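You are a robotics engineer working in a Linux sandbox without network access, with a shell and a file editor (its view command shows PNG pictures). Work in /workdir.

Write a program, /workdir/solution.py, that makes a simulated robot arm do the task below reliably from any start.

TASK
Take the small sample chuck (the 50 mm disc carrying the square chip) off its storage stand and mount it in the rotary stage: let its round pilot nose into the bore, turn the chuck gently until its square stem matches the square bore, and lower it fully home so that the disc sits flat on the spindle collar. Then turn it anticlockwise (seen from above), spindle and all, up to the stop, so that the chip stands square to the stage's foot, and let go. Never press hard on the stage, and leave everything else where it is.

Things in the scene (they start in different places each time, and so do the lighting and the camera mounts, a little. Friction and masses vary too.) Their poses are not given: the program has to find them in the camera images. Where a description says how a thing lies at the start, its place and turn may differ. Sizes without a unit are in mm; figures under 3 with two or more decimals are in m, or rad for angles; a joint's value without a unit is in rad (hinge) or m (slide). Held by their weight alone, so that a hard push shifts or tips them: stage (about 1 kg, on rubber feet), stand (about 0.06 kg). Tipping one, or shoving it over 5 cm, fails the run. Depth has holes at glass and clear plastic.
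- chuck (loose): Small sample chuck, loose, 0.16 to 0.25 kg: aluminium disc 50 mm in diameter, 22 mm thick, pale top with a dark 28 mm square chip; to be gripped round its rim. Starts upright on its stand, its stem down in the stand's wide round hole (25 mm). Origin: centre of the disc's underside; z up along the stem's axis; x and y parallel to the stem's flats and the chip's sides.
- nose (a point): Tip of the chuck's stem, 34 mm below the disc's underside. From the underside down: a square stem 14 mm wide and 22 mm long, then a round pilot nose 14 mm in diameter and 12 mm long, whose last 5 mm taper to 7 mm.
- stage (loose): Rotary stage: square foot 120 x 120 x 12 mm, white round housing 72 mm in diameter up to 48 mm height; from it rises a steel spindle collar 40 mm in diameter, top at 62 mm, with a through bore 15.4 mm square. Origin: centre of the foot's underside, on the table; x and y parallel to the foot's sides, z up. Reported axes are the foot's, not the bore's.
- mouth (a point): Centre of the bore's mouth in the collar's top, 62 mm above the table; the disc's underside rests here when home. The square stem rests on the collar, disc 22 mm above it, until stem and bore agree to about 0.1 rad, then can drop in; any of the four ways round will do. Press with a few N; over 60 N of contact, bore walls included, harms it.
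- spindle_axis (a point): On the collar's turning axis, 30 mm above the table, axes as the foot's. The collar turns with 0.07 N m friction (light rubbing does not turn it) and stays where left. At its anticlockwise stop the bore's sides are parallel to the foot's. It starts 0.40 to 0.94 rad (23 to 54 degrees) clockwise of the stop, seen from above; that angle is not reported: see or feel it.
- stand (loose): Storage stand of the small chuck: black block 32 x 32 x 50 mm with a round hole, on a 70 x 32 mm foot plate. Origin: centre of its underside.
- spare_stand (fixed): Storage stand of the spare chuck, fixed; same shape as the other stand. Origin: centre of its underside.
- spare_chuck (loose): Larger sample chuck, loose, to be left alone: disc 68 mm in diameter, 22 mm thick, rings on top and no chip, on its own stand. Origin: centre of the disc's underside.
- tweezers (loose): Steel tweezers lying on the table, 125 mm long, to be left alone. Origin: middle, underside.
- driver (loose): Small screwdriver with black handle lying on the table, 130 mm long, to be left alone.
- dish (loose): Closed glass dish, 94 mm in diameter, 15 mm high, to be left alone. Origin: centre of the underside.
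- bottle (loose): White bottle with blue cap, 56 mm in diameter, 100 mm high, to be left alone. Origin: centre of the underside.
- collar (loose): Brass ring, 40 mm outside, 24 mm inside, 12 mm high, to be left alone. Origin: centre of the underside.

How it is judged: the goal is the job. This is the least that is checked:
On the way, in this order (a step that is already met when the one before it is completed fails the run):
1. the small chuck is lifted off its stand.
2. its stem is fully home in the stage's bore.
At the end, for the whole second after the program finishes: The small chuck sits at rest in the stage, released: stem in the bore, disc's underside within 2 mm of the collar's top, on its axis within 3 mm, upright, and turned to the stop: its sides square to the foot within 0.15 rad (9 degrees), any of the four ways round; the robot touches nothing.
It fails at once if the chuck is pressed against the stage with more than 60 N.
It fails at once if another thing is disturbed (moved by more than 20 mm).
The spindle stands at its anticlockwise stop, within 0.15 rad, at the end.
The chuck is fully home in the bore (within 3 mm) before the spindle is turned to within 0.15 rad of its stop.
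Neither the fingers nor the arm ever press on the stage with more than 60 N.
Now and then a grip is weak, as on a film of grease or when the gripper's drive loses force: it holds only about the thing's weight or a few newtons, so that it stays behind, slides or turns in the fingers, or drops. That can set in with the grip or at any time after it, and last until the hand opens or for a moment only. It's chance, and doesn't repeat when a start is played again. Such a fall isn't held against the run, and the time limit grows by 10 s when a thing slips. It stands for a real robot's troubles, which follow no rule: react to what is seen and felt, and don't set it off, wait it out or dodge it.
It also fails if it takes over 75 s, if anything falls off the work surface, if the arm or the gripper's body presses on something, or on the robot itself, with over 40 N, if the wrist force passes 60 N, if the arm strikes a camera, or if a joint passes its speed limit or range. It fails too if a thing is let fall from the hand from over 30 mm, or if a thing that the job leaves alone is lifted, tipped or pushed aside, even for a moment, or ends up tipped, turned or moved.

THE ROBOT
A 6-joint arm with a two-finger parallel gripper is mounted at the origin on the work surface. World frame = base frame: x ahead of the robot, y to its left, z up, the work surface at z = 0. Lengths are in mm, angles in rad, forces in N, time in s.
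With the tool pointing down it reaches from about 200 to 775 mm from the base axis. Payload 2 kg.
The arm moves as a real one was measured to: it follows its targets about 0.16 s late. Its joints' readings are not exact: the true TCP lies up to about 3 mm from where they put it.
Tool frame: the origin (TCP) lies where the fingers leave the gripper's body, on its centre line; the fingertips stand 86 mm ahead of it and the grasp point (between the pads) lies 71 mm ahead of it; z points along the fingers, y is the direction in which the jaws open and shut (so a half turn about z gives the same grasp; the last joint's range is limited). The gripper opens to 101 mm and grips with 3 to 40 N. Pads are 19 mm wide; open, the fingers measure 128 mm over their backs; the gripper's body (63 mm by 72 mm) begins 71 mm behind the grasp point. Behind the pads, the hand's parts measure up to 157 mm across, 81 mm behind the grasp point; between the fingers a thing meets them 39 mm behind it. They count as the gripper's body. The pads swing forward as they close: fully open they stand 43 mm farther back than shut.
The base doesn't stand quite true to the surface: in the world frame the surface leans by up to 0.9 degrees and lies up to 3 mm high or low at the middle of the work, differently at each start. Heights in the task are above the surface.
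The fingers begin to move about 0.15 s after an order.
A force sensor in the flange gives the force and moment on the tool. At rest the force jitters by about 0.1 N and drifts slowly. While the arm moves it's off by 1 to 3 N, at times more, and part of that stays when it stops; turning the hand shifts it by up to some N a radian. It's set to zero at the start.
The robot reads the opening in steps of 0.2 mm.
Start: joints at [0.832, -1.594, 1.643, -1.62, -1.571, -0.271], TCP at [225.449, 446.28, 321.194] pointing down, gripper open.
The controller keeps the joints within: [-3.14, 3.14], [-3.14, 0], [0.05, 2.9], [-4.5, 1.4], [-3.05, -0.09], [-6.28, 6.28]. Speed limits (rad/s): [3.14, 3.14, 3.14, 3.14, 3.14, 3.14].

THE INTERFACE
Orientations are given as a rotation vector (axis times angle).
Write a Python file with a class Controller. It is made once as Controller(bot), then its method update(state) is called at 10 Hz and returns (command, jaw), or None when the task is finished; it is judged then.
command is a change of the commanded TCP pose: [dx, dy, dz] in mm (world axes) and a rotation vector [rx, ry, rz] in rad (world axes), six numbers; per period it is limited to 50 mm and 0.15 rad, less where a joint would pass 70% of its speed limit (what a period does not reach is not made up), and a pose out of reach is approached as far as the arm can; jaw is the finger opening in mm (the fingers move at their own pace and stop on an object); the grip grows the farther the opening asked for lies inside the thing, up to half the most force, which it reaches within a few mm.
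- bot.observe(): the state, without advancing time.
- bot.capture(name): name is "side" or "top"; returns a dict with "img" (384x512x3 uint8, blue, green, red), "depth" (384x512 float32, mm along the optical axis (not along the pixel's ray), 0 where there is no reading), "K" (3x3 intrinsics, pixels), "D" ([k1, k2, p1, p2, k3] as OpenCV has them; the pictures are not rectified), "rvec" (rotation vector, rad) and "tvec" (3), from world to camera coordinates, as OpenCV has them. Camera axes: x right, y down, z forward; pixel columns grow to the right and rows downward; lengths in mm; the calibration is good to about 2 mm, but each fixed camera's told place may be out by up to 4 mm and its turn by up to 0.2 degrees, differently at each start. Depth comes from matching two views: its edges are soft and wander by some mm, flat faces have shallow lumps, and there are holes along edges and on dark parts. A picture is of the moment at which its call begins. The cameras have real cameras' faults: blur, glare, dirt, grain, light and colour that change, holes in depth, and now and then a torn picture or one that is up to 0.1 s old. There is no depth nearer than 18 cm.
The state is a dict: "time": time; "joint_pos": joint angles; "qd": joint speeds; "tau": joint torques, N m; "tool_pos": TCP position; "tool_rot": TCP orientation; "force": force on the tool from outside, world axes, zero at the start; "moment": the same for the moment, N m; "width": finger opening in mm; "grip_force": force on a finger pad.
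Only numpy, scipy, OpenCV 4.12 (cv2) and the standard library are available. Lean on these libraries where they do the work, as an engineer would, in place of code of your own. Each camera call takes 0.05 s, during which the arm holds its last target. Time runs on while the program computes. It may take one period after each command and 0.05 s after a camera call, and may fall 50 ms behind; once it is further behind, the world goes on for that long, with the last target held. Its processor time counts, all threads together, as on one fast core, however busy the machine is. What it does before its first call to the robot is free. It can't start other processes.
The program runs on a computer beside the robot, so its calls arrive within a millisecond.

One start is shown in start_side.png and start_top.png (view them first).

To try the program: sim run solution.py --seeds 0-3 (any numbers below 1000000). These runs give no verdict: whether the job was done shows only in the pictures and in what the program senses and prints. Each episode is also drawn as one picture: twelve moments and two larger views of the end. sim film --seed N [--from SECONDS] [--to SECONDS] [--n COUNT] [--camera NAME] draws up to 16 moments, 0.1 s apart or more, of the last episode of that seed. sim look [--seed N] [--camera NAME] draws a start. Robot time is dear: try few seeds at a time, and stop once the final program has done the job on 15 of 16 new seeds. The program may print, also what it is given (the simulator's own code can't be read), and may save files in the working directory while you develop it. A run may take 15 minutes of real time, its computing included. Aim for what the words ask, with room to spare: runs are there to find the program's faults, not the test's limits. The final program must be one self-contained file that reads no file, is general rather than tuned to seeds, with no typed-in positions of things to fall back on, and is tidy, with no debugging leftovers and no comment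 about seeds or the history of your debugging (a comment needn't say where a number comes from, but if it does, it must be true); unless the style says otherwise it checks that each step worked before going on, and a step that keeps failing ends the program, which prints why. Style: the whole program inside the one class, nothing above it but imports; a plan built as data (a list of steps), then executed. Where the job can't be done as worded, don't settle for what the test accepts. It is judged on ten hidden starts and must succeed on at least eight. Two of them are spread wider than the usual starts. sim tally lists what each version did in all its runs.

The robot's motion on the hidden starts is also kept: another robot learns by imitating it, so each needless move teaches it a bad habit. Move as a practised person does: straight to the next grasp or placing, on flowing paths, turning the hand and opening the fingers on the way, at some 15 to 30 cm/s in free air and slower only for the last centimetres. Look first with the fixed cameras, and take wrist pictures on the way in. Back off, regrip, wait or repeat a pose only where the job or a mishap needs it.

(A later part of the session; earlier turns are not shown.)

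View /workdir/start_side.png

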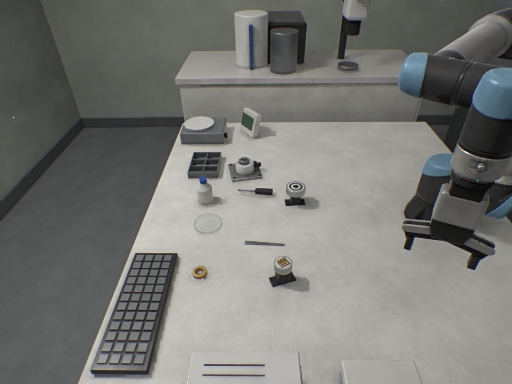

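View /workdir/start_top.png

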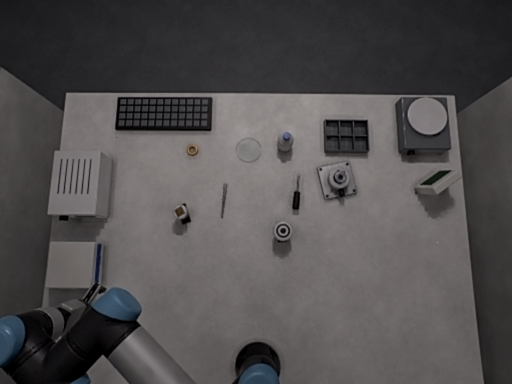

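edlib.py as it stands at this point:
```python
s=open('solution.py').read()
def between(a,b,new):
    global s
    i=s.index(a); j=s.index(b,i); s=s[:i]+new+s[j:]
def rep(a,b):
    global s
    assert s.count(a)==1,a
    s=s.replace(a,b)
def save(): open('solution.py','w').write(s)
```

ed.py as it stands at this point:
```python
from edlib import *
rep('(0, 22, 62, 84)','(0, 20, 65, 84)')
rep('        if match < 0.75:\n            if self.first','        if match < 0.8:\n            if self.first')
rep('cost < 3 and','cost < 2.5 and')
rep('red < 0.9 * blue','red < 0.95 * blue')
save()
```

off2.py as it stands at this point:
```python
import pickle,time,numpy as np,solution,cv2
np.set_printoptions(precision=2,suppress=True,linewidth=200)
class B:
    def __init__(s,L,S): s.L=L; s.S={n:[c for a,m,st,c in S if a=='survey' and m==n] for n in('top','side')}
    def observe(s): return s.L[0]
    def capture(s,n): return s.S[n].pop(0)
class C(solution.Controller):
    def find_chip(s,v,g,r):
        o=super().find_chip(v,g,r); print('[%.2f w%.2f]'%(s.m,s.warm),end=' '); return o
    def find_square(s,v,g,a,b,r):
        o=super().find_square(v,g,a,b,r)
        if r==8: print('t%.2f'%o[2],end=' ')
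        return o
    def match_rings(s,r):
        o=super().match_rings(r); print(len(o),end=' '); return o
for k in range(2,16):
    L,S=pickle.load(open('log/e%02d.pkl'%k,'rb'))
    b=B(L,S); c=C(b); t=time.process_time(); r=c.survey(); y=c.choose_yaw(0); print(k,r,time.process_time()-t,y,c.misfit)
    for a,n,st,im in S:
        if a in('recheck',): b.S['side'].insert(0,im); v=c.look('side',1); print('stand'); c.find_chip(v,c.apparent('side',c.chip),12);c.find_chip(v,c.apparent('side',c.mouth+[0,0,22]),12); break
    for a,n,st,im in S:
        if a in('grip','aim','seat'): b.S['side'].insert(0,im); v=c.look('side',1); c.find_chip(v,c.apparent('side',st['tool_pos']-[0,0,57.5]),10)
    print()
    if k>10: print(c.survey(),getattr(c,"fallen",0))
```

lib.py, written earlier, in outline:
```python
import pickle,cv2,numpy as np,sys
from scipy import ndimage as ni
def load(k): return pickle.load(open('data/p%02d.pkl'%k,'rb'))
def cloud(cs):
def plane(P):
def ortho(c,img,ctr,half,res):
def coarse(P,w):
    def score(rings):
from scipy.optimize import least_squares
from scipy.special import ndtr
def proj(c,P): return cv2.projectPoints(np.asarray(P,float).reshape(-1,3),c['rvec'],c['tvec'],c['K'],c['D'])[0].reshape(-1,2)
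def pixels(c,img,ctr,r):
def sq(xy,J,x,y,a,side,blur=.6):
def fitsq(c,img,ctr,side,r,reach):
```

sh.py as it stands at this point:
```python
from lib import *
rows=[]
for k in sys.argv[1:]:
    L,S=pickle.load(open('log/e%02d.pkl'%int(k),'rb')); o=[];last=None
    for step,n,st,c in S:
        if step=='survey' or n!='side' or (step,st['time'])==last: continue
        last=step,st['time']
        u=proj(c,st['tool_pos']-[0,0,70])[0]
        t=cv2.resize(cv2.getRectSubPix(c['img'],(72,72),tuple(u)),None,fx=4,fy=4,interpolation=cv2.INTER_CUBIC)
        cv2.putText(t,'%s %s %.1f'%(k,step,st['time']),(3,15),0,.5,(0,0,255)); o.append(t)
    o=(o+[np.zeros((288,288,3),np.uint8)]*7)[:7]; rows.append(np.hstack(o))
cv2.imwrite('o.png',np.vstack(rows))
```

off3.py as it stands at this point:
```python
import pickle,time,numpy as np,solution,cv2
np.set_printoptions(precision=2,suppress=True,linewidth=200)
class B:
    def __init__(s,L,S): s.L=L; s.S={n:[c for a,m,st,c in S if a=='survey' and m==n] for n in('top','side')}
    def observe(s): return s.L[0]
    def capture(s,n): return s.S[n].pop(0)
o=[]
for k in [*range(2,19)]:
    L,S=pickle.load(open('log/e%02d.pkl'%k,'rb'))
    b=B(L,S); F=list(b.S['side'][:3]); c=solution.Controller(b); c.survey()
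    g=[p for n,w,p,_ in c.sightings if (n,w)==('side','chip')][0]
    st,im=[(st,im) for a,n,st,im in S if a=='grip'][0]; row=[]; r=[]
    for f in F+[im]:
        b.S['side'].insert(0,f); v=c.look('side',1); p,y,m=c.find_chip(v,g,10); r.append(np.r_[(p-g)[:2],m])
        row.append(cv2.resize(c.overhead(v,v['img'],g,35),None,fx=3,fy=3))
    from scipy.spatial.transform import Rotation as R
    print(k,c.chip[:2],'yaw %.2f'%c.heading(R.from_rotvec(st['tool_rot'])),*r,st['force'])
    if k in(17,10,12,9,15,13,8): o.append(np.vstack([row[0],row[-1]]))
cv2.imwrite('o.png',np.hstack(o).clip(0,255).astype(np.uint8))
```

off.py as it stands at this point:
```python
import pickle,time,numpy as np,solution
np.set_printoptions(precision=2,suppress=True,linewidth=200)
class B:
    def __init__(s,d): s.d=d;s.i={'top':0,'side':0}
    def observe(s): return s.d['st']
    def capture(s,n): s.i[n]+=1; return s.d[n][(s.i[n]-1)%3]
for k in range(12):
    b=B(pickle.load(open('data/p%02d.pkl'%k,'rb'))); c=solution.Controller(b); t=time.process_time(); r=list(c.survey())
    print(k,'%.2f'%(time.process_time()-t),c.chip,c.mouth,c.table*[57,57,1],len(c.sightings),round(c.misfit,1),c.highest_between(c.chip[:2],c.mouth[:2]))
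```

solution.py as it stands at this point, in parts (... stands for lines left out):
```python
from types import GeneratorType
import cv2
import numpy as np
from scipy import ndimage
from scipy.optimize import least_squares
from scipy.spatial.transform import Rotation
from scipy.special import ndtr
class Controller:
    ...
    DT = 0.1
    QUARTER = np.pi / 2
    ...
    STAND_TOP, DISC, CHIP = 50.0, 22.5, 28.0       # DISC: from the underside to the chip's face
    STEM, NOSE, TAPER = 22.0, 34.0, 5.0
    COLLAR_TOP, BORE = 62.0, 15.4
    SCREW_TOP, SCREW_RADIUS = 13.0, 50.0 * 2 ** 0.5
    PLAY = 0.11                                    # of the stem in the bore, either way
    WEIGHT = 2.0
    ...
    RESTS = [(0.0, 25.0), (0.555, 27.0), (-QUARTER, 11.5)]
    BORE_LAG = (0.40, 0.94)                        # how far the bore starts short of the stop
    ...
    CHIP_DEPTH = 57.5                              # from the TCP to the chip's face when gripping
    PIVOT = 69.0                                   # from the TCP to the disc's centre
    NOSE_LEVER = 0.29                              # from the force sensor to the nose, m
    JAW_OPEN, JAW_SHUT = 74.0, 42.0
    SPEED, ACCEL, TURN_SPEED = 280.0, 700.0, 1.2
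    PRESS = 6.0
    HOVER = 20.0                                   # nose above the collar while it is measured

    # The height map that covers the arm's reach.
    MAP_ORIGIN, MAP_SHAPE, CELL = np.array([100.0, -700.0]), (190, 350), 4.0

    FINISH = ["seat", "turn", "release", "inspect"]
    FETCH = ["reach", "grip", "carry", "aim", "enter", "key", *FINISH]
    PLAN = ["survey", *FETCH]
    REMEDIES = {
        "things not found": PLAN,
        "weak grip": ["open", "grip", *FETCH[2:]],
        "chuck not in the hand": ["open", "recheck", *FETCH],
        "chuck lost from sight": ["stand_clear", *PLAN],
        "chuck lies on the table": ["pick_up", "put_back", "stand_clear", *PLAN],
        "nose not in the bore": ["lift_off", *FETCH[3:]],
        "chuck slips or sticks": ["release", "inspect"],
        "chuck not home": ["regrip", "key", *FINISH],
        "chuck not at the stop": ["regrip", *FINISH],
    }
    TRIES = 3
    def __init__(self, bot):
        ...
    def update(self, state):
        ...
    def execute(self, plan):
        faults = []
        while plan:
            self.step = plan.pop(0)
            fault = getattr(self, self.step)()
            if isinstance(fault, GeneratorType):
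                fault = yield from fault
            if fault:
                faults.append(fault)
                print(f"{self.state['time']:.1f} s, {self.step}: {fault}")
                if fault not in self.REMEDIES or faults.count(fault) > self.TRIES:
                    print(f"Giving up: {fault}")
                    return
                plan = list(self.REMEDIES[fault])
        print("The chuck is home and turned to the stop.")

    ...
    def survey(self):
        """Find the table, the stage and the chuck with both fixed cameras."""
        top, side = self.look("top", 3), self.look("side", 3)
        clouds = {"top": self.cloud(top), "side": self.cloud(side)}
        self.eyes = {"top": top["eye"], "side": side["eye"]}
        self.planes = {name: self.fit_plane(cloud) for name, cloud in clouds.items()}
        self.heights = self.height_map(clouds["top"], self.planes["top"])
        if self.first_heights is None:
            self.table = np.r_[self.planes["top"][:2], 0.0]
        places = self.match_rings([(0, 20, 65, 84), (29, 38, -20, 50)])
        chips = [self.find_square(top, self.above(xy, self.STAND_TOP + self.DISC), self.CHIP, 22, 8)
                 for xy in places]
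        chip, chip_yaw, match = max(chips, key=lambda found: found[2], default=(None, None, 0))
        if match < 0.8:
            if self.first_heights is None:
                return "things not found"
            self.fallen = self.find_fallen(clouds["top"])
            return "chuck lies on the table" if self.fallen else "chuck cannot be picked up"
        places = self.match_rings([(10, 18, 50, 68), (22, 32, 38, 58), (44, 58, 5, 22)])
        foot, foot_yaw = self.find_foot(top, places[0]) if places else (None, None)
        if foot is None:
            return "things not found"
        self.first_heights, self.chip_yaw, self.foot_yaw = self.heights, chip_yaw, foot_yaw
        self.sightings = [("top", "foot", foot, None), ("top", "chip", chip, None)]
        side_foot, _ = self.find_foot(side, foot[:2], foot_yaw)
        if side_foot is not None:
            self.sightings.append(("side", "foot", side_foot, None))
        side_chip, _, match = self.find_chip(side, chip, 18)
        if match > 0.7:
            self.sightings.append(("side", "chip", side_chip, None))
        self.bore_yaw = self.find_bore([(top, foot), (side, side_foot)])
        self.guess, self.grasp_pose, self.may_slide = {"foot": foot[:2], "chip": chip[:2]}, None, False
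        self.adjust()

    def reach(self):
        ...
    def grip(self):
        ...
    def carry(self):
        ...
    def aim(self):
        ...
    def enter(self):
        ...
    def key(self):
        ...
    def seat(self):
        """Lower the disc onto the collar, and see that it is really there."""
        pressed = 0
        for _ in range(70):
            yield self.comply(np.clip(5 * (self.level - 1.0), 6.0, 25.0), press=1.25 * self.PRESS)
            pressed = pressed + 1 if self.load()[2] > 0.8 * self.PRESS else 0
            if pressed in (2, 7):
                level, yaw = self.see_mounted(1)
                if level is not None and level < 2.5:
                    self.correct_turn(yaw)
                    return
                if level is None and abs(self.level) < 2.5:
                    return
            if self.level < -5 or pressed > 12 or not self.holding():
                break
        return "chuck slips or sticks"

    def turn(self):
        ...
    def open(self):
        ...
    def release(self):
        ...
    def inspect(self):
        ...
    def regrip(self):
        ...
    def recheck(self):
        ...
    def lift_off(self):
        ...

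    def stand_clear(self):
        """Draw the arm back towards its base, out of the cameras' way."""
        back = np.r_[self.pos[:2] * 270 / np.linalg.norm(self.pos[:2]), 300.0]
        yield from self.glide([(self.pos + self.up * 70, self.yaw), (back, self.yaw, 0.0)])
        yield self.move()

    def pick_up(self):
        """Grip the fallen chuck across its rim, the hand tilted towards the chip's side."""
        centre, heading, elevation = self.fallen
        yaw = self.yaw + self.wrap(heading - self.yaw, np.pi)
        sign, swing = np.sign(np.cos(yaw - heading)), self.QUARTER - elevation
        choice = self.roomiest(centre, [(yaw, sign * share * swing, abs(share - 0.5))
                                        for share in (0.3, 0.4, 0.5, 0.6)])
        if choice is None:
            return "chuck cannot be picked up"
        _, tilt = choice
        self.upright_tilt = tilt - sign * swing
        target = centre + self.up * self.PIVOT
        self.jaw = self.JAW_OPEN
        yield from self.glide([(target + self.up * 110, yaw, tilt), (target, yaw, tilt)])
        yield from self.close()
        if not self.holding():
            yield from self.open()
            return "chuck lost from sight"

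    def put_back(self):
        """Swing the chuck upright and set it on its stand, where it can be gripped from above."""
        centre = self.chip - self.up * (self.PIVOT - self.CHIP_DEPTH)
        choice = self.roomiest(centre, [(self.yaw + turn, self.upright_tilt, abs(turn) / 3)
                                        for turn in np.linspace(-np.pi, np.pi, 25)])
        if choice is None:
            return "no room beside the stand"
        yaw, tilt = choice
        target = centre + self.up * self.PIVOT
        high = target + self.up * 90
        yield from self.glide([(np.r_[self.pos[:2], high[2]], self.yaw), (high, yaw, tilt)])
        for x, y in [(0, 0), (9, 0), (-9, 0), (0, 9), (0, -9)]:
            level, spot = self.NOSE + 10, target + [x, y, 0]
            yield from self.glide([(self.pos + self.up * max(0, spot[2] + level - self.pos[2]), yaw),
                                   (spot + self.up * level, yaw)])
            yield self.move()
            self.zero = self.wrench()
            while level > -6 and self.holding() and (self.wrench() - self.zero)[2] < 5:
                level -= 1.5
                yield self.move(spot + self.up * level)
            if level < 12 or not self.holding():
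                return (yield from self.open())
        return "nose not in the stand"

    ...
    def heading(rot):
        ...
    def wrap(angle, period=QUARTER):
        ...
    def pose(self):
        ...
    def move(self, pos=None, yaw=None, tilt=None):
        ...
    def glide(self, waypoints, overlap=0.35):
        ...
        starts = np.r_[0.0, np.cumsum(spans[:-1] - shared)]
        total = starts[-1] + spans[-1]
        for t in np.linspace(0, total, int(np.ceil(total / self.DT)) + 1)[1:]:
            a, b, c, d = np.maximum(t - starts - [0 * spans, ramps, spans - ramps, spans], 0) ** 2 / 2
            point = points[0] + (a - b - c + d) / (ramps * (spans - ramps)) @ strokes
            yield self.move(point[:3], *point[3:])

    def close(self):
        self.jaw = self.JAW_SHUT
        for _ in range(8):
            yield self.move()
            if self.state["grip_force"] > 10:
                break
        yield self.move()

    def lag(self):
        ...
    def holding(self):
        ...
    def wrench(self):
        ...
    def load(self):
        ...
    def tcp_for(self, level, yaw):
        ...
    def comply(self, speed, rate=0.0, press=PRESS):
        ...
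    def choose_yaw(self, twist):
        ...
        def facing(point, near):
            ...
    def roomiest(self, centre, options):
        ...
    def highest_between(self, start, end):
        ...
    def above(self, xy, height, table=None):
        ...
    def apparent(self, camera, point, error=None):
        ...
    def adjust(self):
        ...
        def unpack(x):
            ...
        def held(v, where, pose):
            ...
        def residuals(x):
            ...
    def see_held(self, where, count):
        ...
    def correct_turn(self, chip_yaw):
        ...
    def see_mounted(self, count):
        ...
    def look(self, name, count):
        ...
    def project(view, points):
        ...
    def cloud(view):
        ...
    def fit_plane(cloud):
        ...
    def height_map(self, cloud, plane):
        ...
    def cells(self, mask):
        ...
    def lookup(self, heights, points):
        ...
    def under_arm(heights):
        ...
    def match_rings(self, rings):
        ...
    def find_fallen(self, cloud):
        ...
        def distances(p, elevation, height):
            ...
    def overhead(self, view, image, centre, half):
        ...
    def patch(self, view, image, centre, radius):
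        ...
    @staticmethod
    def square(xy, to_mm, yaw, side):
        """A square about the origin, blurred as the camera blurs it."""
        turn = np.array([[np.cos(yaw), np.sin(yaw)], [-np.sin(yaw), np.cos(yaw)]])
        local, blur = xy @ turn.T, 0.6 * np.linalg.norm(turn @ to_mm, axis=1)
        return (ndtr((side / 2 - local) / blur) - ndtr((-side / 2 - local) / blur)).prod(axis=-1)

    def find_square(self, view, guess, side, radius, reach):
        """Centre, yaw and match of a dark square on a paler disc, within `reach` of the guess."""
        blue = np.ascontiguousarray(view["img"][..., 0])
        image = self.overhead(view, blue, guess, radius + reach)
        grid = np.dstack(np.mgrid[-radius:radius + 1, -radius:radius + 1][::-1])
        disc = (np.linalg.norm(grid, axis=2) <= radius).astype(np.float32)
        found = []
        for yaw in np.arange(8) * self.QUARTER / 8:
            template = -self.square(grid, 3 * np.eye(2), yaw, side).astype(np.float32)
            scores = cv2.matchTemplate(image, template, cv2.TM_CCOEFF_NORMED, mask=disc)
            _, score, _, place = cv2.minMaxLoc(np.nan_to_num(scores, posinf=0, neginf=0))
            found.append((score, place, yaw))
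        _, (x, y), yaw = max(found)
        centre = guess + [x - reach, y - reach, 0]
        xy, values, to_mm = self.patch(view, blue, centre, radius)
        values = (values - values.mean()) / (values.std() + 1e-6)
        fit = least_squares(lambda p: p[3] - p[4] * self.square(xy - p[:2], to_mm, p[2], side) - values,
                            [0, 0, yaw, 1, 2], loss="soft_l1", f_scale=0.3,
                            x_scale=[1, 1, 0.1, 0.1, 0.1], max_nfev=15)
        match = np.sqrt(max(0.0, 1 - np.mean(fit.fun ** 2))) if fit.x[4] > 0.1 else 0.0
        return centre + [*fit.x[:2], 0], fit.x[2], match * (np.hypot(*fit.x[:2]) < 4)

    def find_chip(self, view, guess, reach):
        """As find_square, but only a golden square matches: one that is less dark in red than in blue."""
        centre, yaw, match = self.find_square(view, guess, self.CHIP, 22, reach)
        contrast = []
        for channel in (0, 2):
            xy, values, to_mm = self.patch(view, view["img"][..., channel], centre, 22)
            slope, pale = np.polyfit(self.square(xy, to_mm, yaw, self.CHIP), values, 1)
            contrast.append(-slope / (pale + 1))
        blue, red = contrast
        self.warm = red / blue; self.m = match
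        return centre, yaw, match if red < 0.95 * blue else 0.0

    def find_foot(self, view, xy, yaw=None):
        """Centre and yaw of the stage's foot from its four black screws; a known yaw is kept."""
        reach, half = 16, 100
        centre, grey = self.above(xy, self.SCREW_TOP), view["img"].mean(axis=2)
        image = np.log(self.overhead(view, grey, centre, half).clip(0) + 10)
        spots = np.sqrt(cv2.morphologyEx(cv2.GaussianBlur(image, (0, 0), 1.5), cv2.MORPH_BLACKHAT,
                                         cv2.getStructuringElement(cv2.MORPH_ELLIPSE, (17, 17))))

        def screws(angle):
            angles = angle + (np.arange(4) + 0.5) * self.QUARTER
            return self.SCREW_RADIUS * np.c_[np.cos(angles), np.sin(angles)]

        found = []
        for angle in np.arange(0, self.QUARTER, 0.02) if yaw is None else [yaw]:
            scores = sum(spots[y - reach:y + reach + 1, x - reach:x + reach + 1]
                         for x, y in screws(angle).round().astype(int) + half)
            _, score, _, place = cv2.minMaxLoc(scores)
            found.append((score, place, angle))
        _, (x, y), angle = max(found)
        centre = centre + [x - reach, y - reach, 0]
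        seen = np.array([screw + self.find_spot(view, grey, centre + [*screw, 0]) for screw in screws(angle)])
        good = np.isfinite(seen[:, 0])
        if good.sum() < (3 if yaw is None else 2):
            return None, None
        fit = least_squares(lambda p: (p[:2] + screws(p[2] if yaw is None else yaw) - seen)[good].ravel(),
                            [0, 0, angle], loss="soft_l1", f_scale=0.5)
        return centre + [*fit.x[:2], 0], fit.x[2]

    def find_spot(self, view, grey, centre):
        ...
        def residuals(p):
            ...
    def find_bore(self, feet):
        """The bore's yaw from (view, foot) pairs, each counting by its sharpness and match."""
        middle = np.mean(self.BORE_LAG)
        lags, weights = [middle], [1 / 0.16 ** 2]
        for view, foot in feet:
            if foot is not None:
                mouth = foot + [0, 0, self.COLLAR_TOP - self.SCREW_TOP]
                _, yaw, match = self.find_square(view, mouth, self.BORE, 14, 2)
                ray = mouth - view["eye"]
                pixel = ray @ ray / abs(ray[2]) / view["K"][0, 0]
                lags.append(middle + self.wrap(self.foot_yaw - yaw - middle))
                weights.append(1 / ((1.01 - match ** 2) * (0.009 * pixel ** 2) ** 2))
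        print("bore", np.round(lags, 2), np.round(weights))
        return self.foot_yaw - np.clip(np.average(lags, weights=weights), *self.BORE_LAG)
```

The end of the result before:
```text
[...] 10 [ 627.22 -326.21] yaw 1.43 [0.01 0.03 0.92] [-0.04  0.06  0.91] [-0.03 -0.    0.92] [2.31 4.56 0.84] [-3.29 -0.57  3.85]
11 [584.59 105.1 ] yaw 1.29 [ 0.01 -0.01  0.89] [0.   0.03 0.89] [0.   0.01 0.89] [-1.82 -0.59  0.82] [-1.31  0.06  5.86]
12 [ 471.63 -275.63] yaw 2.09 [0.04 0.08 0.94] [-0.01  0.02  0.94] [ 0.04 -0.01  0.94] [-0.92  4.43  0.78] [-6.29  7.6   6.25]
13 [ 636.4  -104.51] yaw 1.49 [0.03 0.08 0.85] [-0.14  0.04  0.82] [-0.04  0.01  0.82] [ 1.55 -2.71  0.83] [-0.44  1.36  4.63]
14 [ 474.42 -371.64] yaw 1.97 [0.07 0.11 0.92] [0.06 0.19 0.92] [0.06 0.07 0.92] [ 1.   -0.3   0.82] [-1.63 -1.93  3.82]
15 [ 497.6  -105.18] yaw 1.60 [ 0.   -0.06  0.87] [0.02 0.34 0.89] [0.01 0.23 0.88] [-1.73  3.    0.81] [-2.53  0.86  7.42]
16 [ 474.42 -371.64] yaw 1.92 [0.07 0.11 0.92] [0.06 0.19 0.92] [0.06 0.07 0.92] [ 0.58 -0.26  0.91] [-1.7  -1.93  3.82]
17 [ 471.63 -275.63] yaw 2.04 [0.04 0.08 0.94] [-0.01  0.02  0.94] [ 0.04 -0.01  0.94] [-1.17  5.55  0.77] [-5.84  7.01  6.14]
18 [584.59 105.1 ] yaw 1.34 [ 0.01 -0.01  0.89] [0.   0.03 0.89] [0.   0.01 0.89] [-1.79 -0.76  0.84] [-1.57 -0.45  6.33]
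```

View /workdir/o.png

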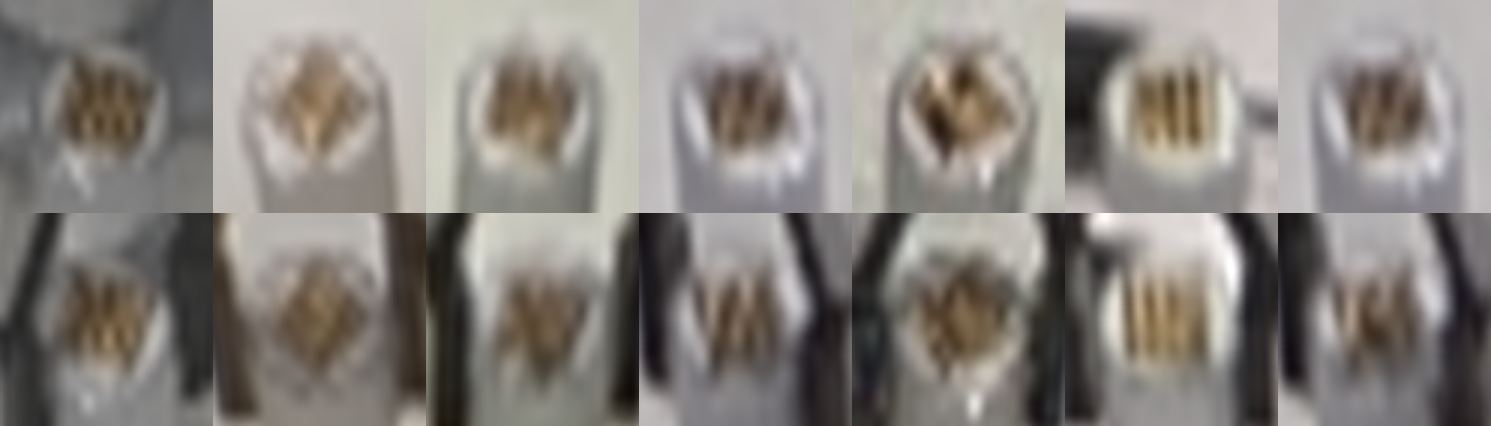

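```bash
cd /workdir; cat > off4.py <<'E'
exec(open('off3.py').read().split('o=[]')[0])
from scipy.spatial.transform import Rotation as R
def var(v,mode):
    v=dict(v); I=v['img']; b,g,r=I[...,0],I[...,1],I[...,2]
    J={0:b,1:100*(b+5)/(r+5),2:100*(b+5)/(r+g+10)*b**.3, 3:np.log(b+8)}[mode]
    v['img']=np.dstack([J]*3).astype(np.float32); return v
E=[];A=[]
for k in [*range(2,19)]:
    L,S=pickle.load(open('log/e%02d.pkl'%k,'rb'))
    b=B(L,S); F=list(b.S['side'][:3]); c=solution.Controller(b); c.survey()
    g=[p for n,w,p,_ in c.sightings if (n,w)==('side','chip')][0]
    st,im=[(st,im) for a,n,st,im in S if a=='grip'][0]; yaw=c.heading(R.from_rotvec(st['tool_rot'])); e=[];an=[];mm=[]
    for mode in range(4):
        P=[]
        for f in (F[0],im):
            b.S['side'].insert(0,f); v=var(c.look('side',1),mode); P.append(c.find_square(v,g,28,22,10))
        e.append((P[1][0]-P[0][0])@[np.cos(yaw),np.sin(yaw),0]); an+=[c.wrap(p[1]-c.chip_yaw) for p in P]; mm.append(P[1][2])
    print(k,np.array(e),np.array(an),np.array(mm)); E.append(e);A.append(an)
print(np.sqrt(np.mean(np.square(E),0)),np.sqrt(np.mean(np.square(A),0))*10)
E
python3 off4.py | grep -v bore
```

```text
2 [ 0.01 -0.18 -0.11 -0.05] [ 0.   -0.01 -0.01 -0.02 -0.01 -0.02 -0.01 -0.01] [0.93 0.92 0.94 0.92]
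3 [0.61 0.38 0.49 0.67] [ 0.01 -0.04  0.01 -0.04  0.02 -0.04  0.03 -0.04] [0.88 0.93 0.94 0.87]
4 [-0.21 -0.35 -0.45 -0.23] [0.04 0.04 0.05 0.02 0.05 0.03 0.05 0.04] [0.85 0.94 0.92 0.88]
5 [ 0.24 -0.48 -0.11  0.36] [ 0.03 -0.04 -0.04 -0.06 -0.   -0.05  0.03 -0.05] [0.85 0.94 0.92 0.83]
6 [0.25 0.   0.03 0.18] [-0.01  0.03  0.1   0.08 -0.01  0.02 -0.01  0.02] [0.89 0.93 0.94 0.89]
7 [0.33 0.21 0.33 0.38] [0.01 0.04 0.07 0.05 0.03 0.04 0.01 0.04] [0.91 0.93 0.94 0.91]
8 [-1.97 -0.15 -0.84 -1.82] [-0.03 -0.1  -0.03 -0.01 -0.03 -0.04 -0.03 -0.09] [0.81 0.94 0.92 0.81]
9 [2.37 0.45 1.4  2.31] [-0.03 -0.11  0.   -0.03 -0.02 -0.07 -0.04 -0.11] [0.86 0.95 0.93 0.86]
10 [4.8  1.32 2.99 4.57] [-0.1  -0.07 -0.05  0.   -0.06 -0.05 -0.1  -0.06] [0.84 0.94 0.92 0.86]
11 [-1.07 -0.28 -0.72 -1.1 ] [0.02 0.06 0.02 0.04 0.01 0.05 0.01 0.05] [0.82 0.93 0.91 0.8 ]
12 [4.26 0.11 2.36 4.5 ] [ 0.05  0.08 -0.01 -0.02  0.05  0.05  0.05  0.11] [0.78 0.91 0.88 0.78]
13 [-2.65 -0.55 -1.74 -2.76] [ 0.01 -0.08  0.03  0.01  0.03 -0.09 -0.01 -0.11] [0.83 0.94 0.91 0.83]
14 [-0.74 -0.21 -0.51 -0.51] [ 0.01 -0.    0.06 -0.01  0.02 -0.02  0.    0.  ] [0.82 0.92 0.89 0.86]
15 [ 3.1  -0.3   1.01  3.12] [ 0.03  0.    0.02  0.02  0.02  0.01  0.03 -0.01] [0.81 0.95 0.92 0.8 ]
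16 [-0.53 -0.22 -0.45 -0.44] [0.01 0.02 0.06 0.09 0.02 0.04 0.   0.02] [0.91 0.93 0.92 0.9 ]
17 [5.43 0.14 2.81 5.25] [ 0.05  0.14 -0.01  0.03  0.05  0.08  0.05  0.14] [0.77 0.91 0.88 0.79]
18 [-1.14 -0.14 -0.69 -1.15] [0.02 0.03 0.02 0.03 0.01 0.03 0.01 0.03] [0.84 0.93 0.91 0.8 ]
[2.43 0.43 1.35 2.41] [0.36 0.66 0.44 0.41 0.32 0.48 0.36 0.68]
```

```bash
cd /workdir; cat > ed.py <<'E'
from edlib import *
rep('def find_square(self, view, guess, side','def find_square(self, view, image, guess, side')
rep('''        blue = np.ascontiguousarray(view["img"][..., 0])
        image = self.overhead(view, blue, guess, radius + reach)''','''        plan = self.overhead(view, image, guess, radius + reach)''')
rep('cv2.matchTemplate(image,','cv2.matchTemplate(plan,')
rep('self.patch(view, blue, centre, radius)','self.patch(view, image, centre, radius)')
between('    def find_chip','    def find_foot','''    def find_chip(self, view, guess, reach):
        """Centre, yaw and match of the chip, found by its golden hue, which shadows leave alone."""
        blue, _, red = cv2.split(view["img"])
        centre, yaw, match = self.find_square(view, 100 * (blue + 5) / (red + 5), guess, self.CHIP, 22, reach)
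        darkening = []
        for channel in (blue, red):
            xy, values, to_mm = self.patch(view, channel, centre, 22)
            slope, pale = np.polyfit(self.square(xy, to_mm, yaw, self.CHIP), values, 1)
            darkening.append(-slope / (pale + 1))
        golden = darkening[0] > max(0.05, 1.05 * darkening[1])
        return centre, yaw, match if golden else 0.0

''')
rep('self.find_square(view, mouth,','self.find_square(view, view["img"].mean(axis=2), mouth,')
between('        chips = [','        chip, chip_yaw, match','''        chips = [self.find_chip(top, self.above(xy, self.STAND_TOP + self.DISC), 8) for xy in places]
''')
rep('''            if self.first_heights is None:
                return "things not found"
            self.fallen = self.find_fallen(clouds["top"])
            return "chuck lies on the table" if self.fallen else "chuck cannot be picked up"
''','''            return "things not found" if self.first_heights is None else "chuck off its stand"
''')
rep('"chuck lies on the table": ["pick_up"','"chuck off its stand": ["locate", "pick_up"')
rep('''    def pick_up(self):''','''    def locate(self):
        """Find the fallen chuck, and let it roll to rest."""
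        before, misses = None, 0
        for _ in range(25):
            cloud = self.cloud(self.look("top", 3))
            self.heights = self.height_map(cloud, self.planes["top"])
            self.fallen = self.find_fallen(cloud)
            misses = 0 if self.fallen else misses + 1
            if misses > 3:
                break
            if before and self.fallen and np.linalg.norm(self.fallen[0] - before[0]) < 1.5:
                return
            before = self.fallen
            for _ in range(4):
                yield self.move()
        return "chuck not found at rest on its side"

    def pick_up(self):''')
rep('''        yield from self.glide([(target + self.up * 110, yaw, tilt), (target, yaw, tilt)])
        yield from self.close()
        if not self.holding():''','''        yield from self.glide([(target + self.up * 110, yaw, tilt), (target + self.up * 45, yaw, tilt)])
        left = yield from self.feel_down(target, 45, 0, 40, 8)
        if left < 8:
            yield from self.close()
        if not self.holding():''')
between('        for x, y in [(0, 0), (9','        return "nose not in the stand"','''        around = np.array([[1, 0, 0], [-1, 0, 0], [0, 1, 0], [0, -1, 0]])
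        spots, level, nose_in = [target, *(target + 9 * around)], self.NOSE + 6, False
        while spots:
            spot = spots.pop(0)
            yield from self.glide([(np.r_[self.pos[:2], max(spot[2] + level, self.pos[2])], yaw),
                                   (spot + self.up * level, yaw)], 0.2)
            left = yield from self.feel_down(spot, level, -6, 15, 5)
            if left < 10 or not self.holding():
                return (yield from self.open())
            if left < self.STEM + 5 and not nose_in:
                # Only the stem's corners are caught on the hole's rim.
                spots, level, nose_in = list(spot + 4.5 * around), left + 5, True
''')
rep('''    def close(self):''','''    def feel_down(self, base, start, end, speed, limit):
        """Lower the hand between two heights over `base` until it meets something; the height left."""
        yield self.move()
        yield self.move()
        free = self.state["force"][2]
        for height in np.linspace(start, end, int((start - end) / (speed * self.DT)) + 1)[1:]:
            yield self.move(base + self.up * height)
            if self.state["force"][2] - free > limit:
                height += speed * 1.5 * self.DT
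                yield self.move(base + self.up * height)
                break
        return height

    def close(self):''')
s=__import__('edlib').s
save()
E
python3 ed.py; grep -n "match [<>]" solution.py; cat > off2.py <<'E'
exec(open('off3.py').read().split('o=[]')[0])
class C(solution.Controller):
    def find_chip(s,v,g,r):
        o=super().find_chip(v,g,r); print('[%d %.2f'%(r,o[2]),end='')
        if r==8 and o[2]>.5: q=s.find_square(v,v['img'][...,0].copy(),g,28,22,8); print(' d',(q[0]-o[0])[:2],'%.2f'%s.wrap(q[1]-o[1]),end='')
        print('] ',end=''); return o
for k in range(2,19):
    L,S=pickle.load(open('log/e%02d.pkl'%k,'rb'))
    b=B(L,S); c=C(b); r=c.survey(); print(k,r,'%.1f'%c.misfit,end=' ')
    for a,n,st,im in S:
        if a in('recheck',): b.S['side'].insert(0,im); v=c.look('side',1); print('stand',end=''); c.find_chip(v,c.apparent('side',c.chip),12);c.find_chip(v,c.apparent('side',c.mouth+[0,0,22]),12); break
    for a,n,st,im in S:
        if a in('aim','seat'): b.S['side'].insert(0,im); v=c.look('side',1); c.find_chip(v,c.apparent('side',st['tool_pos']-[0,0,57.5]),10)
    print()
for k in range(12):
    d=pickle.load(open('data/p%02d.pkl'%k,'rb')); b=B([d['st']],[]); b.S=d; c=C(b); print(c.survey(),'%.1f'%c.misfit)
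E
sed -i '/print("bore"/d' solution.py; python3 off2.py
```

```text
106:        if match < 0.8:
118:        if match > 0.7:
294:        if match < 0.7:
588:            if match > 0.7:
616:            if match > 0.7 and miss[0] < 4 ** 2 and -5 < level < self.STEM + 5:
618:                if match > 0.85:
[8 0.78 d [-0.02  0.03] -0.75] [8 0.00] [8 0.00] 
Traceback (most recent call last):
  File "/workdir/off2.py", line 9, in <module>
    b=B(L,S); c=C(b); r=c.survey(); print(k,r,'%.1f'%c.misfit,end=' ')
                                                     ^^^^^^^^
AttributeError: 'C' object has no attribute 'misfit'
```

```bash
cd /workdir; cat > ed.py <<'E'
from edlib import *
between('        """Centre, yaw and match of the chip,','        darkening = []','''        """Centre, yaw and match of the golden chip: by its hue (best in shadow) or its darkness."""
        blue, _, red = cv2.split(view["img"])
        found = [self.find_square(view, image, guess, self.CHIP, 22, reach)
                 for image in (100 * (blue + 5) / (red + 5), blue)]
        centre, yaw, match = max(found, key=lambda square: square[2])
''')
save()
E
python3 ed.py;python3 off2.py
```

```text
[8 0.97 d [0. 0.] 0.00] [8 0.00] [8 0.00] [18 0.94] 2 None 7.1 [10 0.92] [10 0.92] [10 0.92] 
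[8 0.95 d [0. 0.] 0.00] [8 0.00] [18 0.94] 3 None 3.9 [10 0.95] [10 0.94] [10 0.93] 
[8 0.98 d [0. 0.] 0.00] [8 0.00] [18 0.93] 4 None 4.3 [10 0.94] [10 0.92] [10 0.89] 
[8 0.96 d [0. 0.] 0.00] [8 0.00] [18 0.92] 5 None 4.9 [10 0.94] [10 0.96] [10 0.95] 
[8 0.96 d [0. 0.] 0.00] [8 0.00] [8 0.00] [18 0.93] 6 None 4.2 stand[12 0.93] [12 0.00] [10 0.95] [10 0.94] [10 0.94] 
[8 0.96 d [0. 0.] 0.00] [8 0.00] [18 0.93] 7 None 6.7 [10 0.92] [10 0.92] [10 0.94] 
[8 0.97 d [0. 0.] 0.00] [8 0.00] [8 0.00] [18 0.94] 8 None 7.2 [10 0.95] [10 0.95] [10 0.94] 
[8 0.97 d [0. 0.] 0.00] [8 0.00] [18 0.93] 9 None 10.8 [10 0.95] [10 0.96] [10 0.94] 
[8 0.97 d [0. 0.] 0.00] [8 0.00] [18 0.96] 10 None 5.9 stand[12 0.00] [12 0.00] 
[8 0.95 d [0. 0.] 0.00] [8 0.00] [18 0.92] 11 None 4.5 stand[12 0.49] [12 0.00] 
[8 0.98 d [0. 0.] 0.00] [8 0.00] [8 0.00] [18 0.94] 12 None 7.2 stand[12 0.00] [12 0.00] 
[8 0.92 d [0. 0.] 0.00] [8 0.29] [18 0.90] 13 None 12.1 stand[12 0.00] [12 0.00] 
[8 0.95 d [0. 0.] 0.00] [8 0.00] [18 0.92] 14 None 14.1 stand[12 0.00] [12 0.00] 
[8 0.98 d [0. 0.] 0.00] [8 0.00] [18 0.90] 15 None 4.9 stand[12 0.00] [12 0.00] 
[8 0.95 d [0. 0.] 0.00] [8 0.00] [18 0.92] 16 None 14.1 stand[12 0.93] [12 0.00] [10 0.95] [10 0.93] [10 0.92] 
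[8 0.98 d [0. 0.] 0.00] [8 0.00] [8 0.00] [18 0.94] 17 None 7.2 stand[12 0.00] [12 0.45] 
[8 0.95 d [0. 0.] 0.00] [8 0.00] [18 0.92] 18 None 4.5 stand[12 0.00] [12 0.00] 
[8 0.97 d [0. 0.] 0.00] [8 0.00] [8 0.00] [18 0.95] None 4.1
[8 0.92 d [0. 0.] 0.00] [8 0.00] [18 0.92] None 10.3
[8 0.97 d [0. 0.] 0.00] [8 0.00] [8 0.00] [18 0.93] None 9.6
[8 0.97 d [0. 0.] 0.00] [8 0.00] [8 0.00] [18 0.92] None 4.2
[8 0.96 d [0. 0.] 0.00] [8 0.00] [8 0.00] [18 0.94] None 7.3
[8 0.98 d [0. 0.] 0.00] [8 0.00] [8 0.00] [18 0.93] None 4.7
[8 0.97 d [0. 0.] 0.00] [8 0.00] [18 0.92] None 5.1
[8 0.95 d [0. 0.] 0.00] [8 0.00] [18 0.94] None 4.0
[8 0.96 d [0. 0.] 0.00] [8 0.00] [8 0.00] [18 0.93] None 4.2
[8 0.96 d [0. 0.] 0.00] [8 0.00] [18 0.93] None 6.7
[8 0.97 d [0. 0.] 0.00] [8 0.00] [8 0.00] [18 0.94] None 10.7
[8 0.97 d [0. 0.] 0.00] [8 0.00] [8 0.00] [18 0.94] None 7.3
```

```bash
cd /workdir; cat > ed.py <<'E'
from edlib import *
import edlib
rep('match if golden else 0.0','match if golden else 0.85 * match')
edlib.s=edlib.s.replace('match < 0.8:','match < self.MATCH:').replace('match < 0.7:','match < self.MATCH:').replace('match > 0.7','match > self.MATCH')
rep('if match > 0.85:','if match > 0.88:')
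rep('''    # The height map that''','''    MATCH = 0.79                                   # least correlation for a sighting of the chip

    # The height map that''')
save()
E
python3 ed.py; cat solution.py dbg.txt drop.txt > dev.py; sim run dev.py --seeds 20-24 | grep -v "offset\|  \[\| \[\[\|mounted.*0\.[0-7][0-9]* "
```

```text
seed 20: ran (39.63 s, 1.12 s of it while the program computed)
  peaks (forces smoothed over 0.04 s; joint_speed as a share of its limit): {'wrist_N': 10.8, 'joint_speed': 0.3}
  printed:
    /workdir/log/e23.pkl
    pick [3.2 1.3 0. ] 0.94 -0.012
    6.7 s, carry: chuck not in the hand
    7.0 s, recheck: chuck lost from sight
    9.2 s, survey: chuck off its stand
    pick [4.1 1.1 0. ] 0.9 -0.117
    place [-3.5 -1.1  0. ] 0.94 0.017
    mounted 1.8 [0.1] 0.94 0.781
    mounted 2.2 [0.3] 0.93 0.039
    The chuck is home and turned to the stop.
    shift [-1.21956961 -0.30060845  0.        ] level 0.0
seed 21: ran (12.32 s, 0.88 s of it while the program computed)
  peaks (forces smoothed over 0.04 s; joint_speed as a share of its limit): {'wrist_N': 4.47, 'joint_speed': 0.25}
  printed:
    /workdir/log/e20.pkl
    pick [-0.5  0.   0. ] 0.91 0.035
    6.1 s, carry: chuck not in the hand
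    6.4 s, recheck: chuck lost from sight
    8.4 s, survey: chuck off its stand
    10.8 s, locate: chuck not found at rest on its side
    Giving up: chuck not found at rest on its side
    shift [0. 0. 0.] level 0
seed 22: ran (11.79 s, 0.84 s of it while the program computed)
  peaks (forces smoothed over 0.04 s; joint_speed as a share of its limit): {'wrist_N': 5.7, 'joint_speed': 0.24}
  printed:
    /workdir/log/e21.pkl
    pick [-1.5  0.6  0. ] 0.93 0.026
    5.1 s, carry: chuck not in the hand
    5.4 s, recheck: chuck lost from sight
    8.0 s, survey: chuck off its stand
    10.2 s, locate: chuck not found at rest on its side
    Giving up: chuck not found at rest on its side
    shift [0. 0. 0.] level 0
seed 23: ran (13.0 s, 0.95 s of it while the program computed)
  peaks (forces smoothed over 0.04 s; joint_speed as a share of its limit): {'wrist_N': 5.81, 'joint_speed': 0.39}
  printed:
    /workdir/log/e22.pkl
    pick [-1.9  0.8  0. ] 0.9 0.029
    6.2 s, carry: chuck not in the hand
    6.5 s, recheck: chuck lost from sight
    9.1 s, survey: chuck off its stand
       1.150000e+01]
       1.150000e+01]
       1.150000e+01]
       1.150000e+01]] 125
       1.150000e+01]
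       1.150000e+01]
       1.150000e+01]
       1.150000e+01]] 121
       1.15000e+01]
       1.15000e+01]
       1.15000e+01]
       1.15000e+01]] 112
       1.150000e+01]
       1.150000e+01]
       1.150000e+01]
       1.150000e+01]] 117
    11.4 s, locate: chuck not found at rest on its side
    Giving up: chuck not found at rest on its side
    shift [0. 0. 0.] level 0
seed 24: ran (37.98 s, 1.08 s of it while the program computed)
  peaks (forces smoothed over 0.04 s; joint_speed as a share of its limit): {'wrist_N': 14.07, 'joint_speed': 0.65}
  printed:
    /workdir/log/e24.pkl
    pick [-0.1  0.4  0. ] 0.93 0.059
    6.6 s, carry: chuck not in the hand
    6.9 s, recheck: chuck lost from sight
    9.0 s, survey: chuck off its stand
    pick [-0.5  0.8  0. ] 0.93 -0.051
    place [-1.1 -0.5  0. ] 0.92 -0.007
    The chuck is home and turned to the stop.
    shift [-1.36584381 -0.15026258  0.        ] level 0.0
seed 20 drawn, picture: /workdir/pics/film_40_20.png
seed 21 drawn, picture: /workdir/pics/film_40_21.png
seed 22 drawn, picture: /workdir/pics/film_40_22.png
seed 23 drawn, picture: /workdir/pics/film_40_23.png
seed 24 drawn, picture: /workdir/pics/film_40_24.png
5 run
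```

```bash
cd /workdir; python3 - <<'E'
from lib import *
o=[]
for k in (20,21,22):
    L,S=pickle.load(open('log/e%02d.pkl'%k,'rb'))
    t=[c for a,n,st,c in S if n=='top'][-1]; s=[c for a,n,st,c in S if n=='side'][-1]
    o.append(cv2.resize(np.hstack([t['img'][110:250,140:380],s['img'][130:270,160:360]]),None,fx=3,fy=3,interpolation=cv2.INTER_CUBIC))
cv2.imwrite('o.png',np.vstack(o))
E
python3 sh.py 23 24; cp o.png o2.png; python3 - <<'E'
from lib import *
o=[]
for k in (20,21,22):
    L,S=pickle.load(open('log/e%02d.pkl'%k,'rb'))
    t=[c for a,n,st,c in S if n=='top'][-1]; s=[c for a,n,st,c in S if n=='side'][-1]
    o.append(cv2.resize(np.hstack([t['img'][110:250,140:380],s['img'][130:270,160:360]]),None,fx=3,fy=3,interpolation=cv2.INTER_CUBIC))
cv2.imwrite('o.png',np.vstack(o))
E
```

View /workdir/o.png

View /workdir/pics/film_40_20.png

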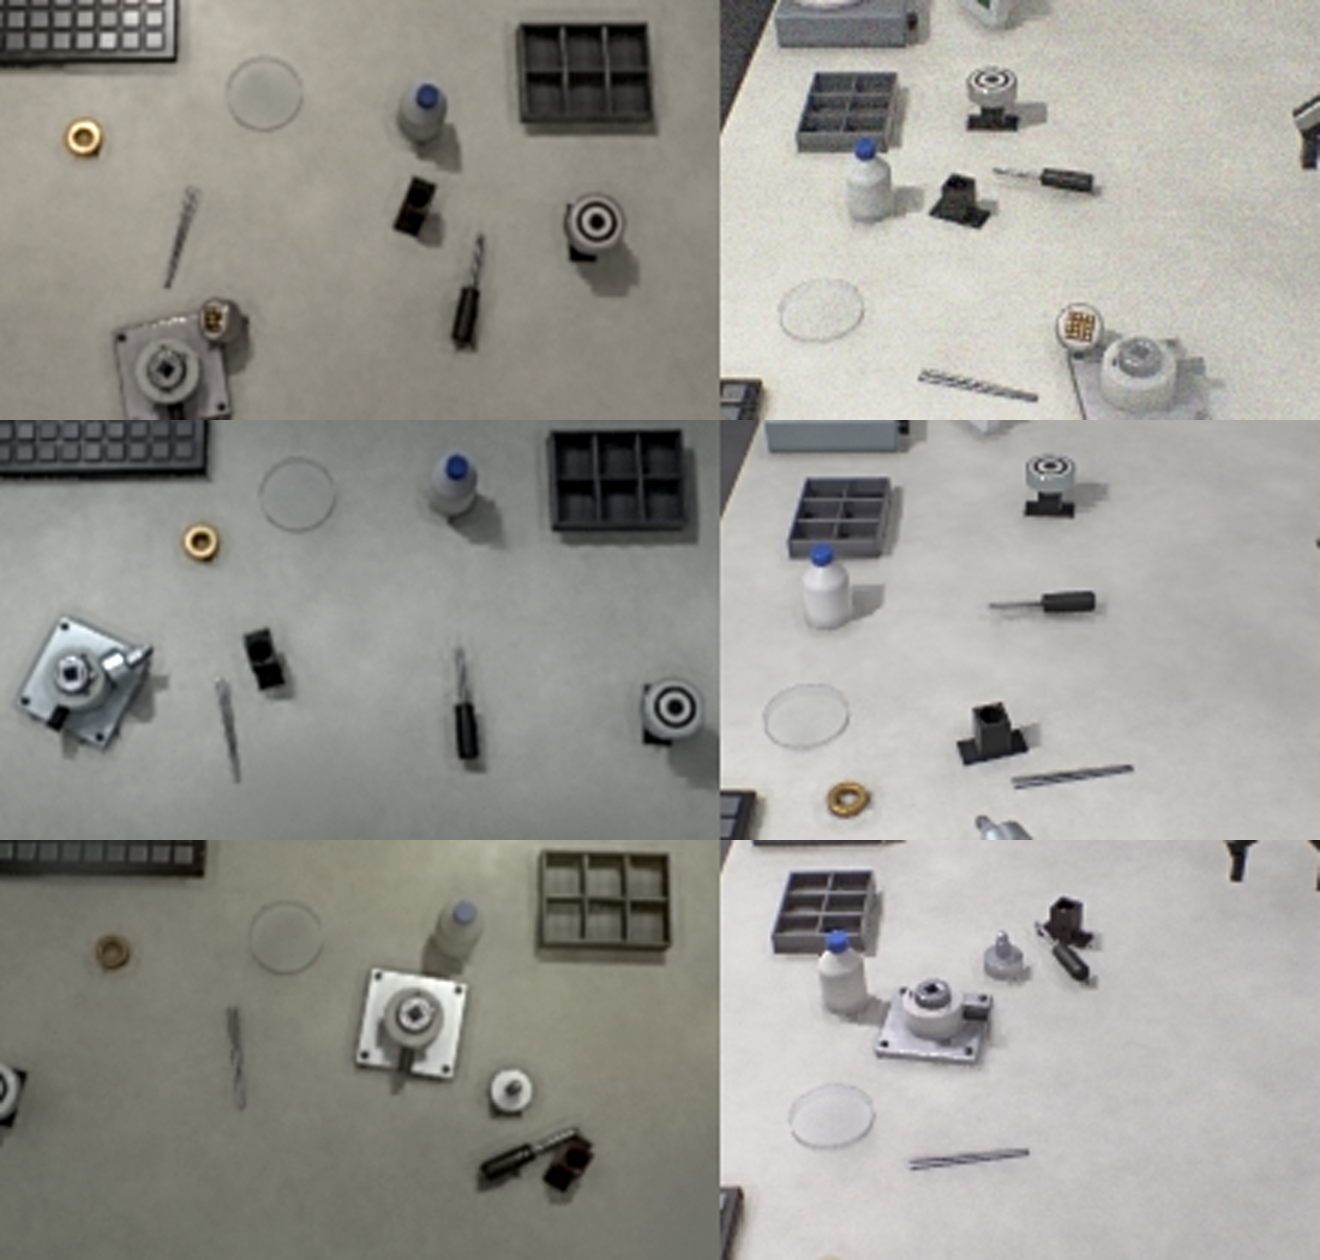

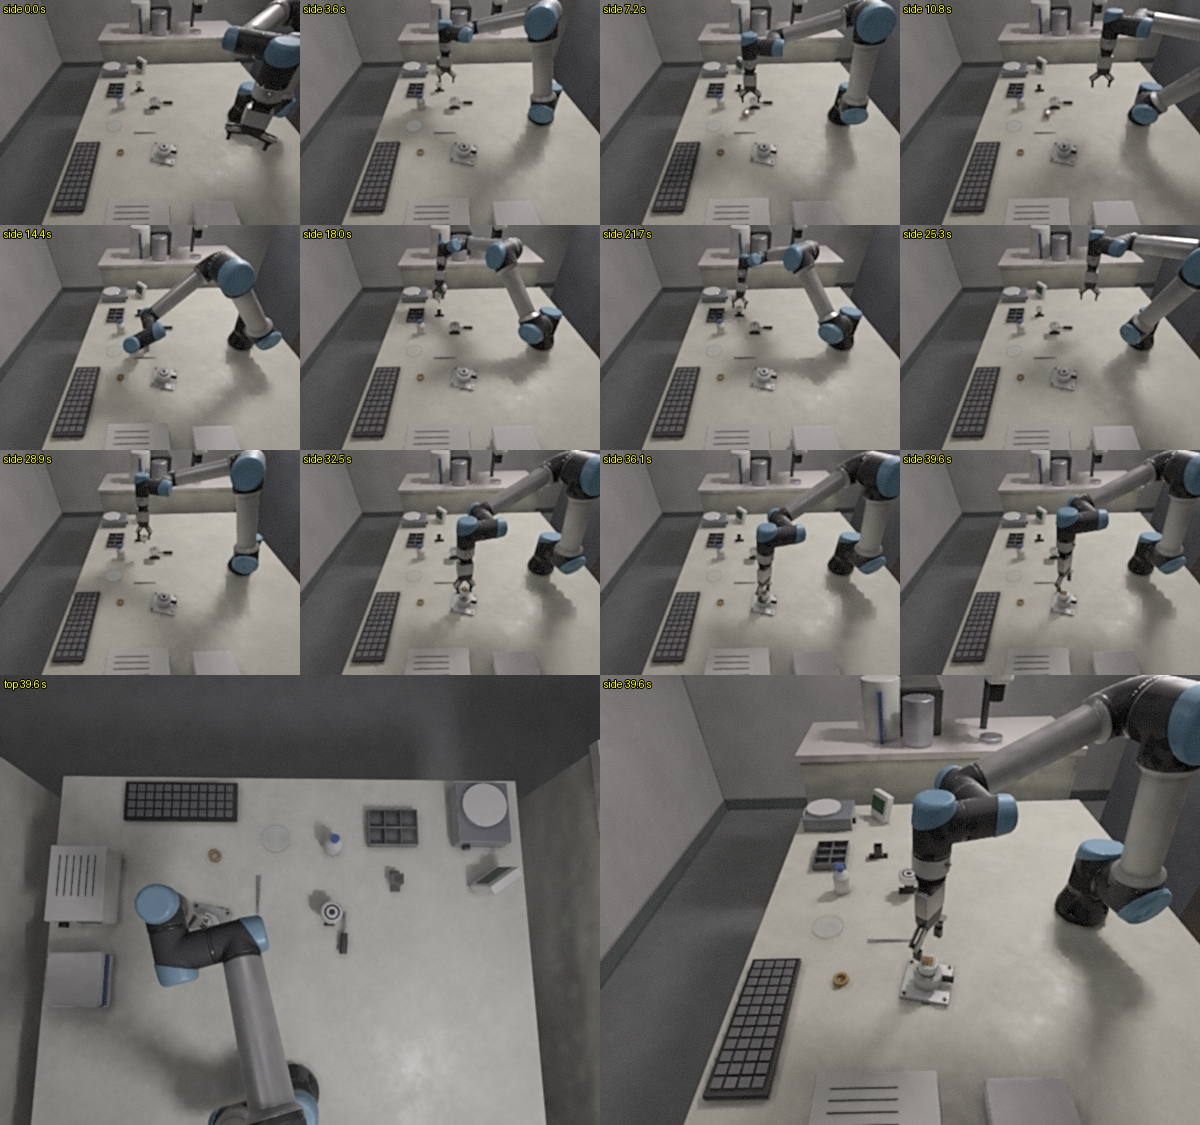

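```bash
cd /workdir; cat > ed.py <<'E'
from edlib import *
import edlib,re
edlib.s=re.sub(r'^ *print\((where|"  offset"|"mounted"|np\.round).*\n','',edlib.s,flags=re.M)
rep('if level is not None and level < 2.5:','if level is not None and level < (5 if abs(self.level) < 2.5 else 3):')
rep('''            self.step = plan.pop(0)
            fault = getattr(self, self.step)()''','''            self.step = plan.pop(0)
            fault = getattr(self, self.step)()''')
save()
E
python3 ed.py
cat > inj.txt <<'E'
B2=Controller
class Controller(B2):
    done=False
    def k(s): return MODE
    def see_held(s,w,n):
        super().see_held(w,n)
        if w=='place' and s.k()==0 and not s.done: s.arm_error=s.arm_error+[1,-6.5,0]; s.done=True
    def find_bore(s,f):
        b=super().find_bore(f); return b+(-.3 if s.foot_yaw-b<.67 else .3) if s.k() in(0,1) else b
    def key(s):
        if s.k()==1 and not s.done: s.jaw=50.0; s.done=True
        return super().key()
    def turn(s):
        if s.k()==2 and not s.done: s.jaw=50.0; s.done=True
        return super().turn()
    def see_mounted(s,n):
        r=super().see_mounted(n); print('mounted',r[0],r[1] and s.wrap(r[1]-s.foot_yaw)); return r
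E
for m in 0 1 2; do (cat solution.py dbg.txt inj.txt; echo MODE=$m) > dev.py; sim run dev.py --seeds $((30+2*m))-$((31+2*m)) | grep -v drawn; done
```

```text
seed 30: ran (18.92 s, 0.27 s of it while the program computed)
  peaks (forces smoothed over 0.04 s; joint_speed as a share of its limit): {'wrist_N': 10.44, 'joint_speed': 0.26}
  printed:
    /workdir/log/e26.pkl
    mounted 0.6430139494319864 -0.6234121973590006
    mounted 0.8876249779095727 0.015094643726242252
    The chuck is home and turned to the stop.
    shift [ 1.4964943  -6.30091561  0.        ] level 0.0
seed 31: ran (18.6 s, 0.45 s of it while the program computed)
  peaks (forces smoothed over 0.04 s; joint_speed as a share of its limit): {'wrist_N': 11.67, 'joint_speed': 0.32}
  printed:
    /workdir/log/e25.pkl
    4.5 s, carry: chuck not in the hand
    mounted -1.2908931883315247 -0.7749291905048428
    mounted 0.3174179384772487 0.03457577171227644
    The chuck is home and turned to the stop.
    shift [-0.5336088  -6.12791623  0.        ] level 0.0
2 run
seed 32: ran (24.69 s, 0.39 s of it while the program computed)
  peaks (forces smoothed over 0.04 s; joint_speed as a share of its limit): {'wrist_N': 6.01, 'joint_speed': 0.32}
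  printed:
    /workdir/log/e27.pkl
    mounted 24.84105142933864 -0.743642189812197
    mounted 24.813112934499024 -0.7404572280700474
    12.8 s, seat: chuck slips or sticks
    mounted 23.12861075477229 -0.7501081145652047
    13.8 s, inspect: chuck not home
    mounted 3.672736653424432 -0.5777706207390221
    mounted 0.289477646343571 -0.024284664754499974
    The chuck is home and turned to the stop.
    shift [-1.58498198 -0.44071772  0.        ] level 0.0
seed 33: ran (26.78 s, 0.48 s of it while the program computed)
  peaks (forces smoothed over 0.04 s; joint_speed as a share of its limit): {'wrist_N': 8.83, 'joint_speed': 0.28}
  printed:
    /workdir/log/e28.pkl
    11.9 s, seat: chuck slips or sticks
    mounted 21.428921824333766 0.6836968393980927
    12.9 s, inspect: chuck not home
    mounted -0.895843130717602 -0.23871368060881903
    21.1 s, turn: chuck slips or sticks
    mounted 0.1705111346499879 0.10556604981818385
    22.0 s, inspect: chuck not at the stop
    mounted None None
    mounted 0.04238588791343648 0.00799883708026461
    The chuck is home and turned to the stop.
    shift [-2.81459103  0.03439081  0.        ] level 0.0
2 run
seed 34: ran (25.77 s, 0.72 s of it while the program computed)
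  peaks (forces smoothed over 0.04 s; joint_speed as a share of its limit): {'wrist_N': 11.66, 'joint_speed': 0.27}
  printed:
    /workdir/log/e29.pkl
    mounted 0.7760775750176523 -0.5490147039402105
    14.2 s, turn: chuck slips or sticks
    mounted 1.0243100606603681 -0.4464800823803774
    15.1 s, inspect: chuck not at the stop
    mounted 0.5953343408148756 -0.4357042052565172
    mounted None None
    20.1 s, inspect: chuck lost from sight
    22.2 s, survey: chuck off its stand
    24.2 s, locate: chuck not found at rest on its side
    Giving up: chuck not found at rest on its side
    shift [3.92376185 0.90274352 0.        ] level 0.2980763430996447
seed 35: ran (20.59 s, 0.54 s of it while the program computed)
  peaks (forces smoothed over 0.04 s; joint_speed as a share of its limit): {'wrist_N': 11.76, 'joint_speed': 0.23}
  printed:
    /workdir/log/e30.pkl
    mounted 0.715935497300792 -0.44483714990916967
    14.3 s, turn: chuck slips or sticks
    mounted None None
    15.2 s, inspect: chuck lost from sight
    17.0 s, survey: chuck off its stand
    19.1 s, locate: chuck not found at rest on its side
    Giving up: chuck not found at rest on its side
    shift [ 1.7577765  -0.97218499  0.        ] level -2.5717975798447124
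2 run
```

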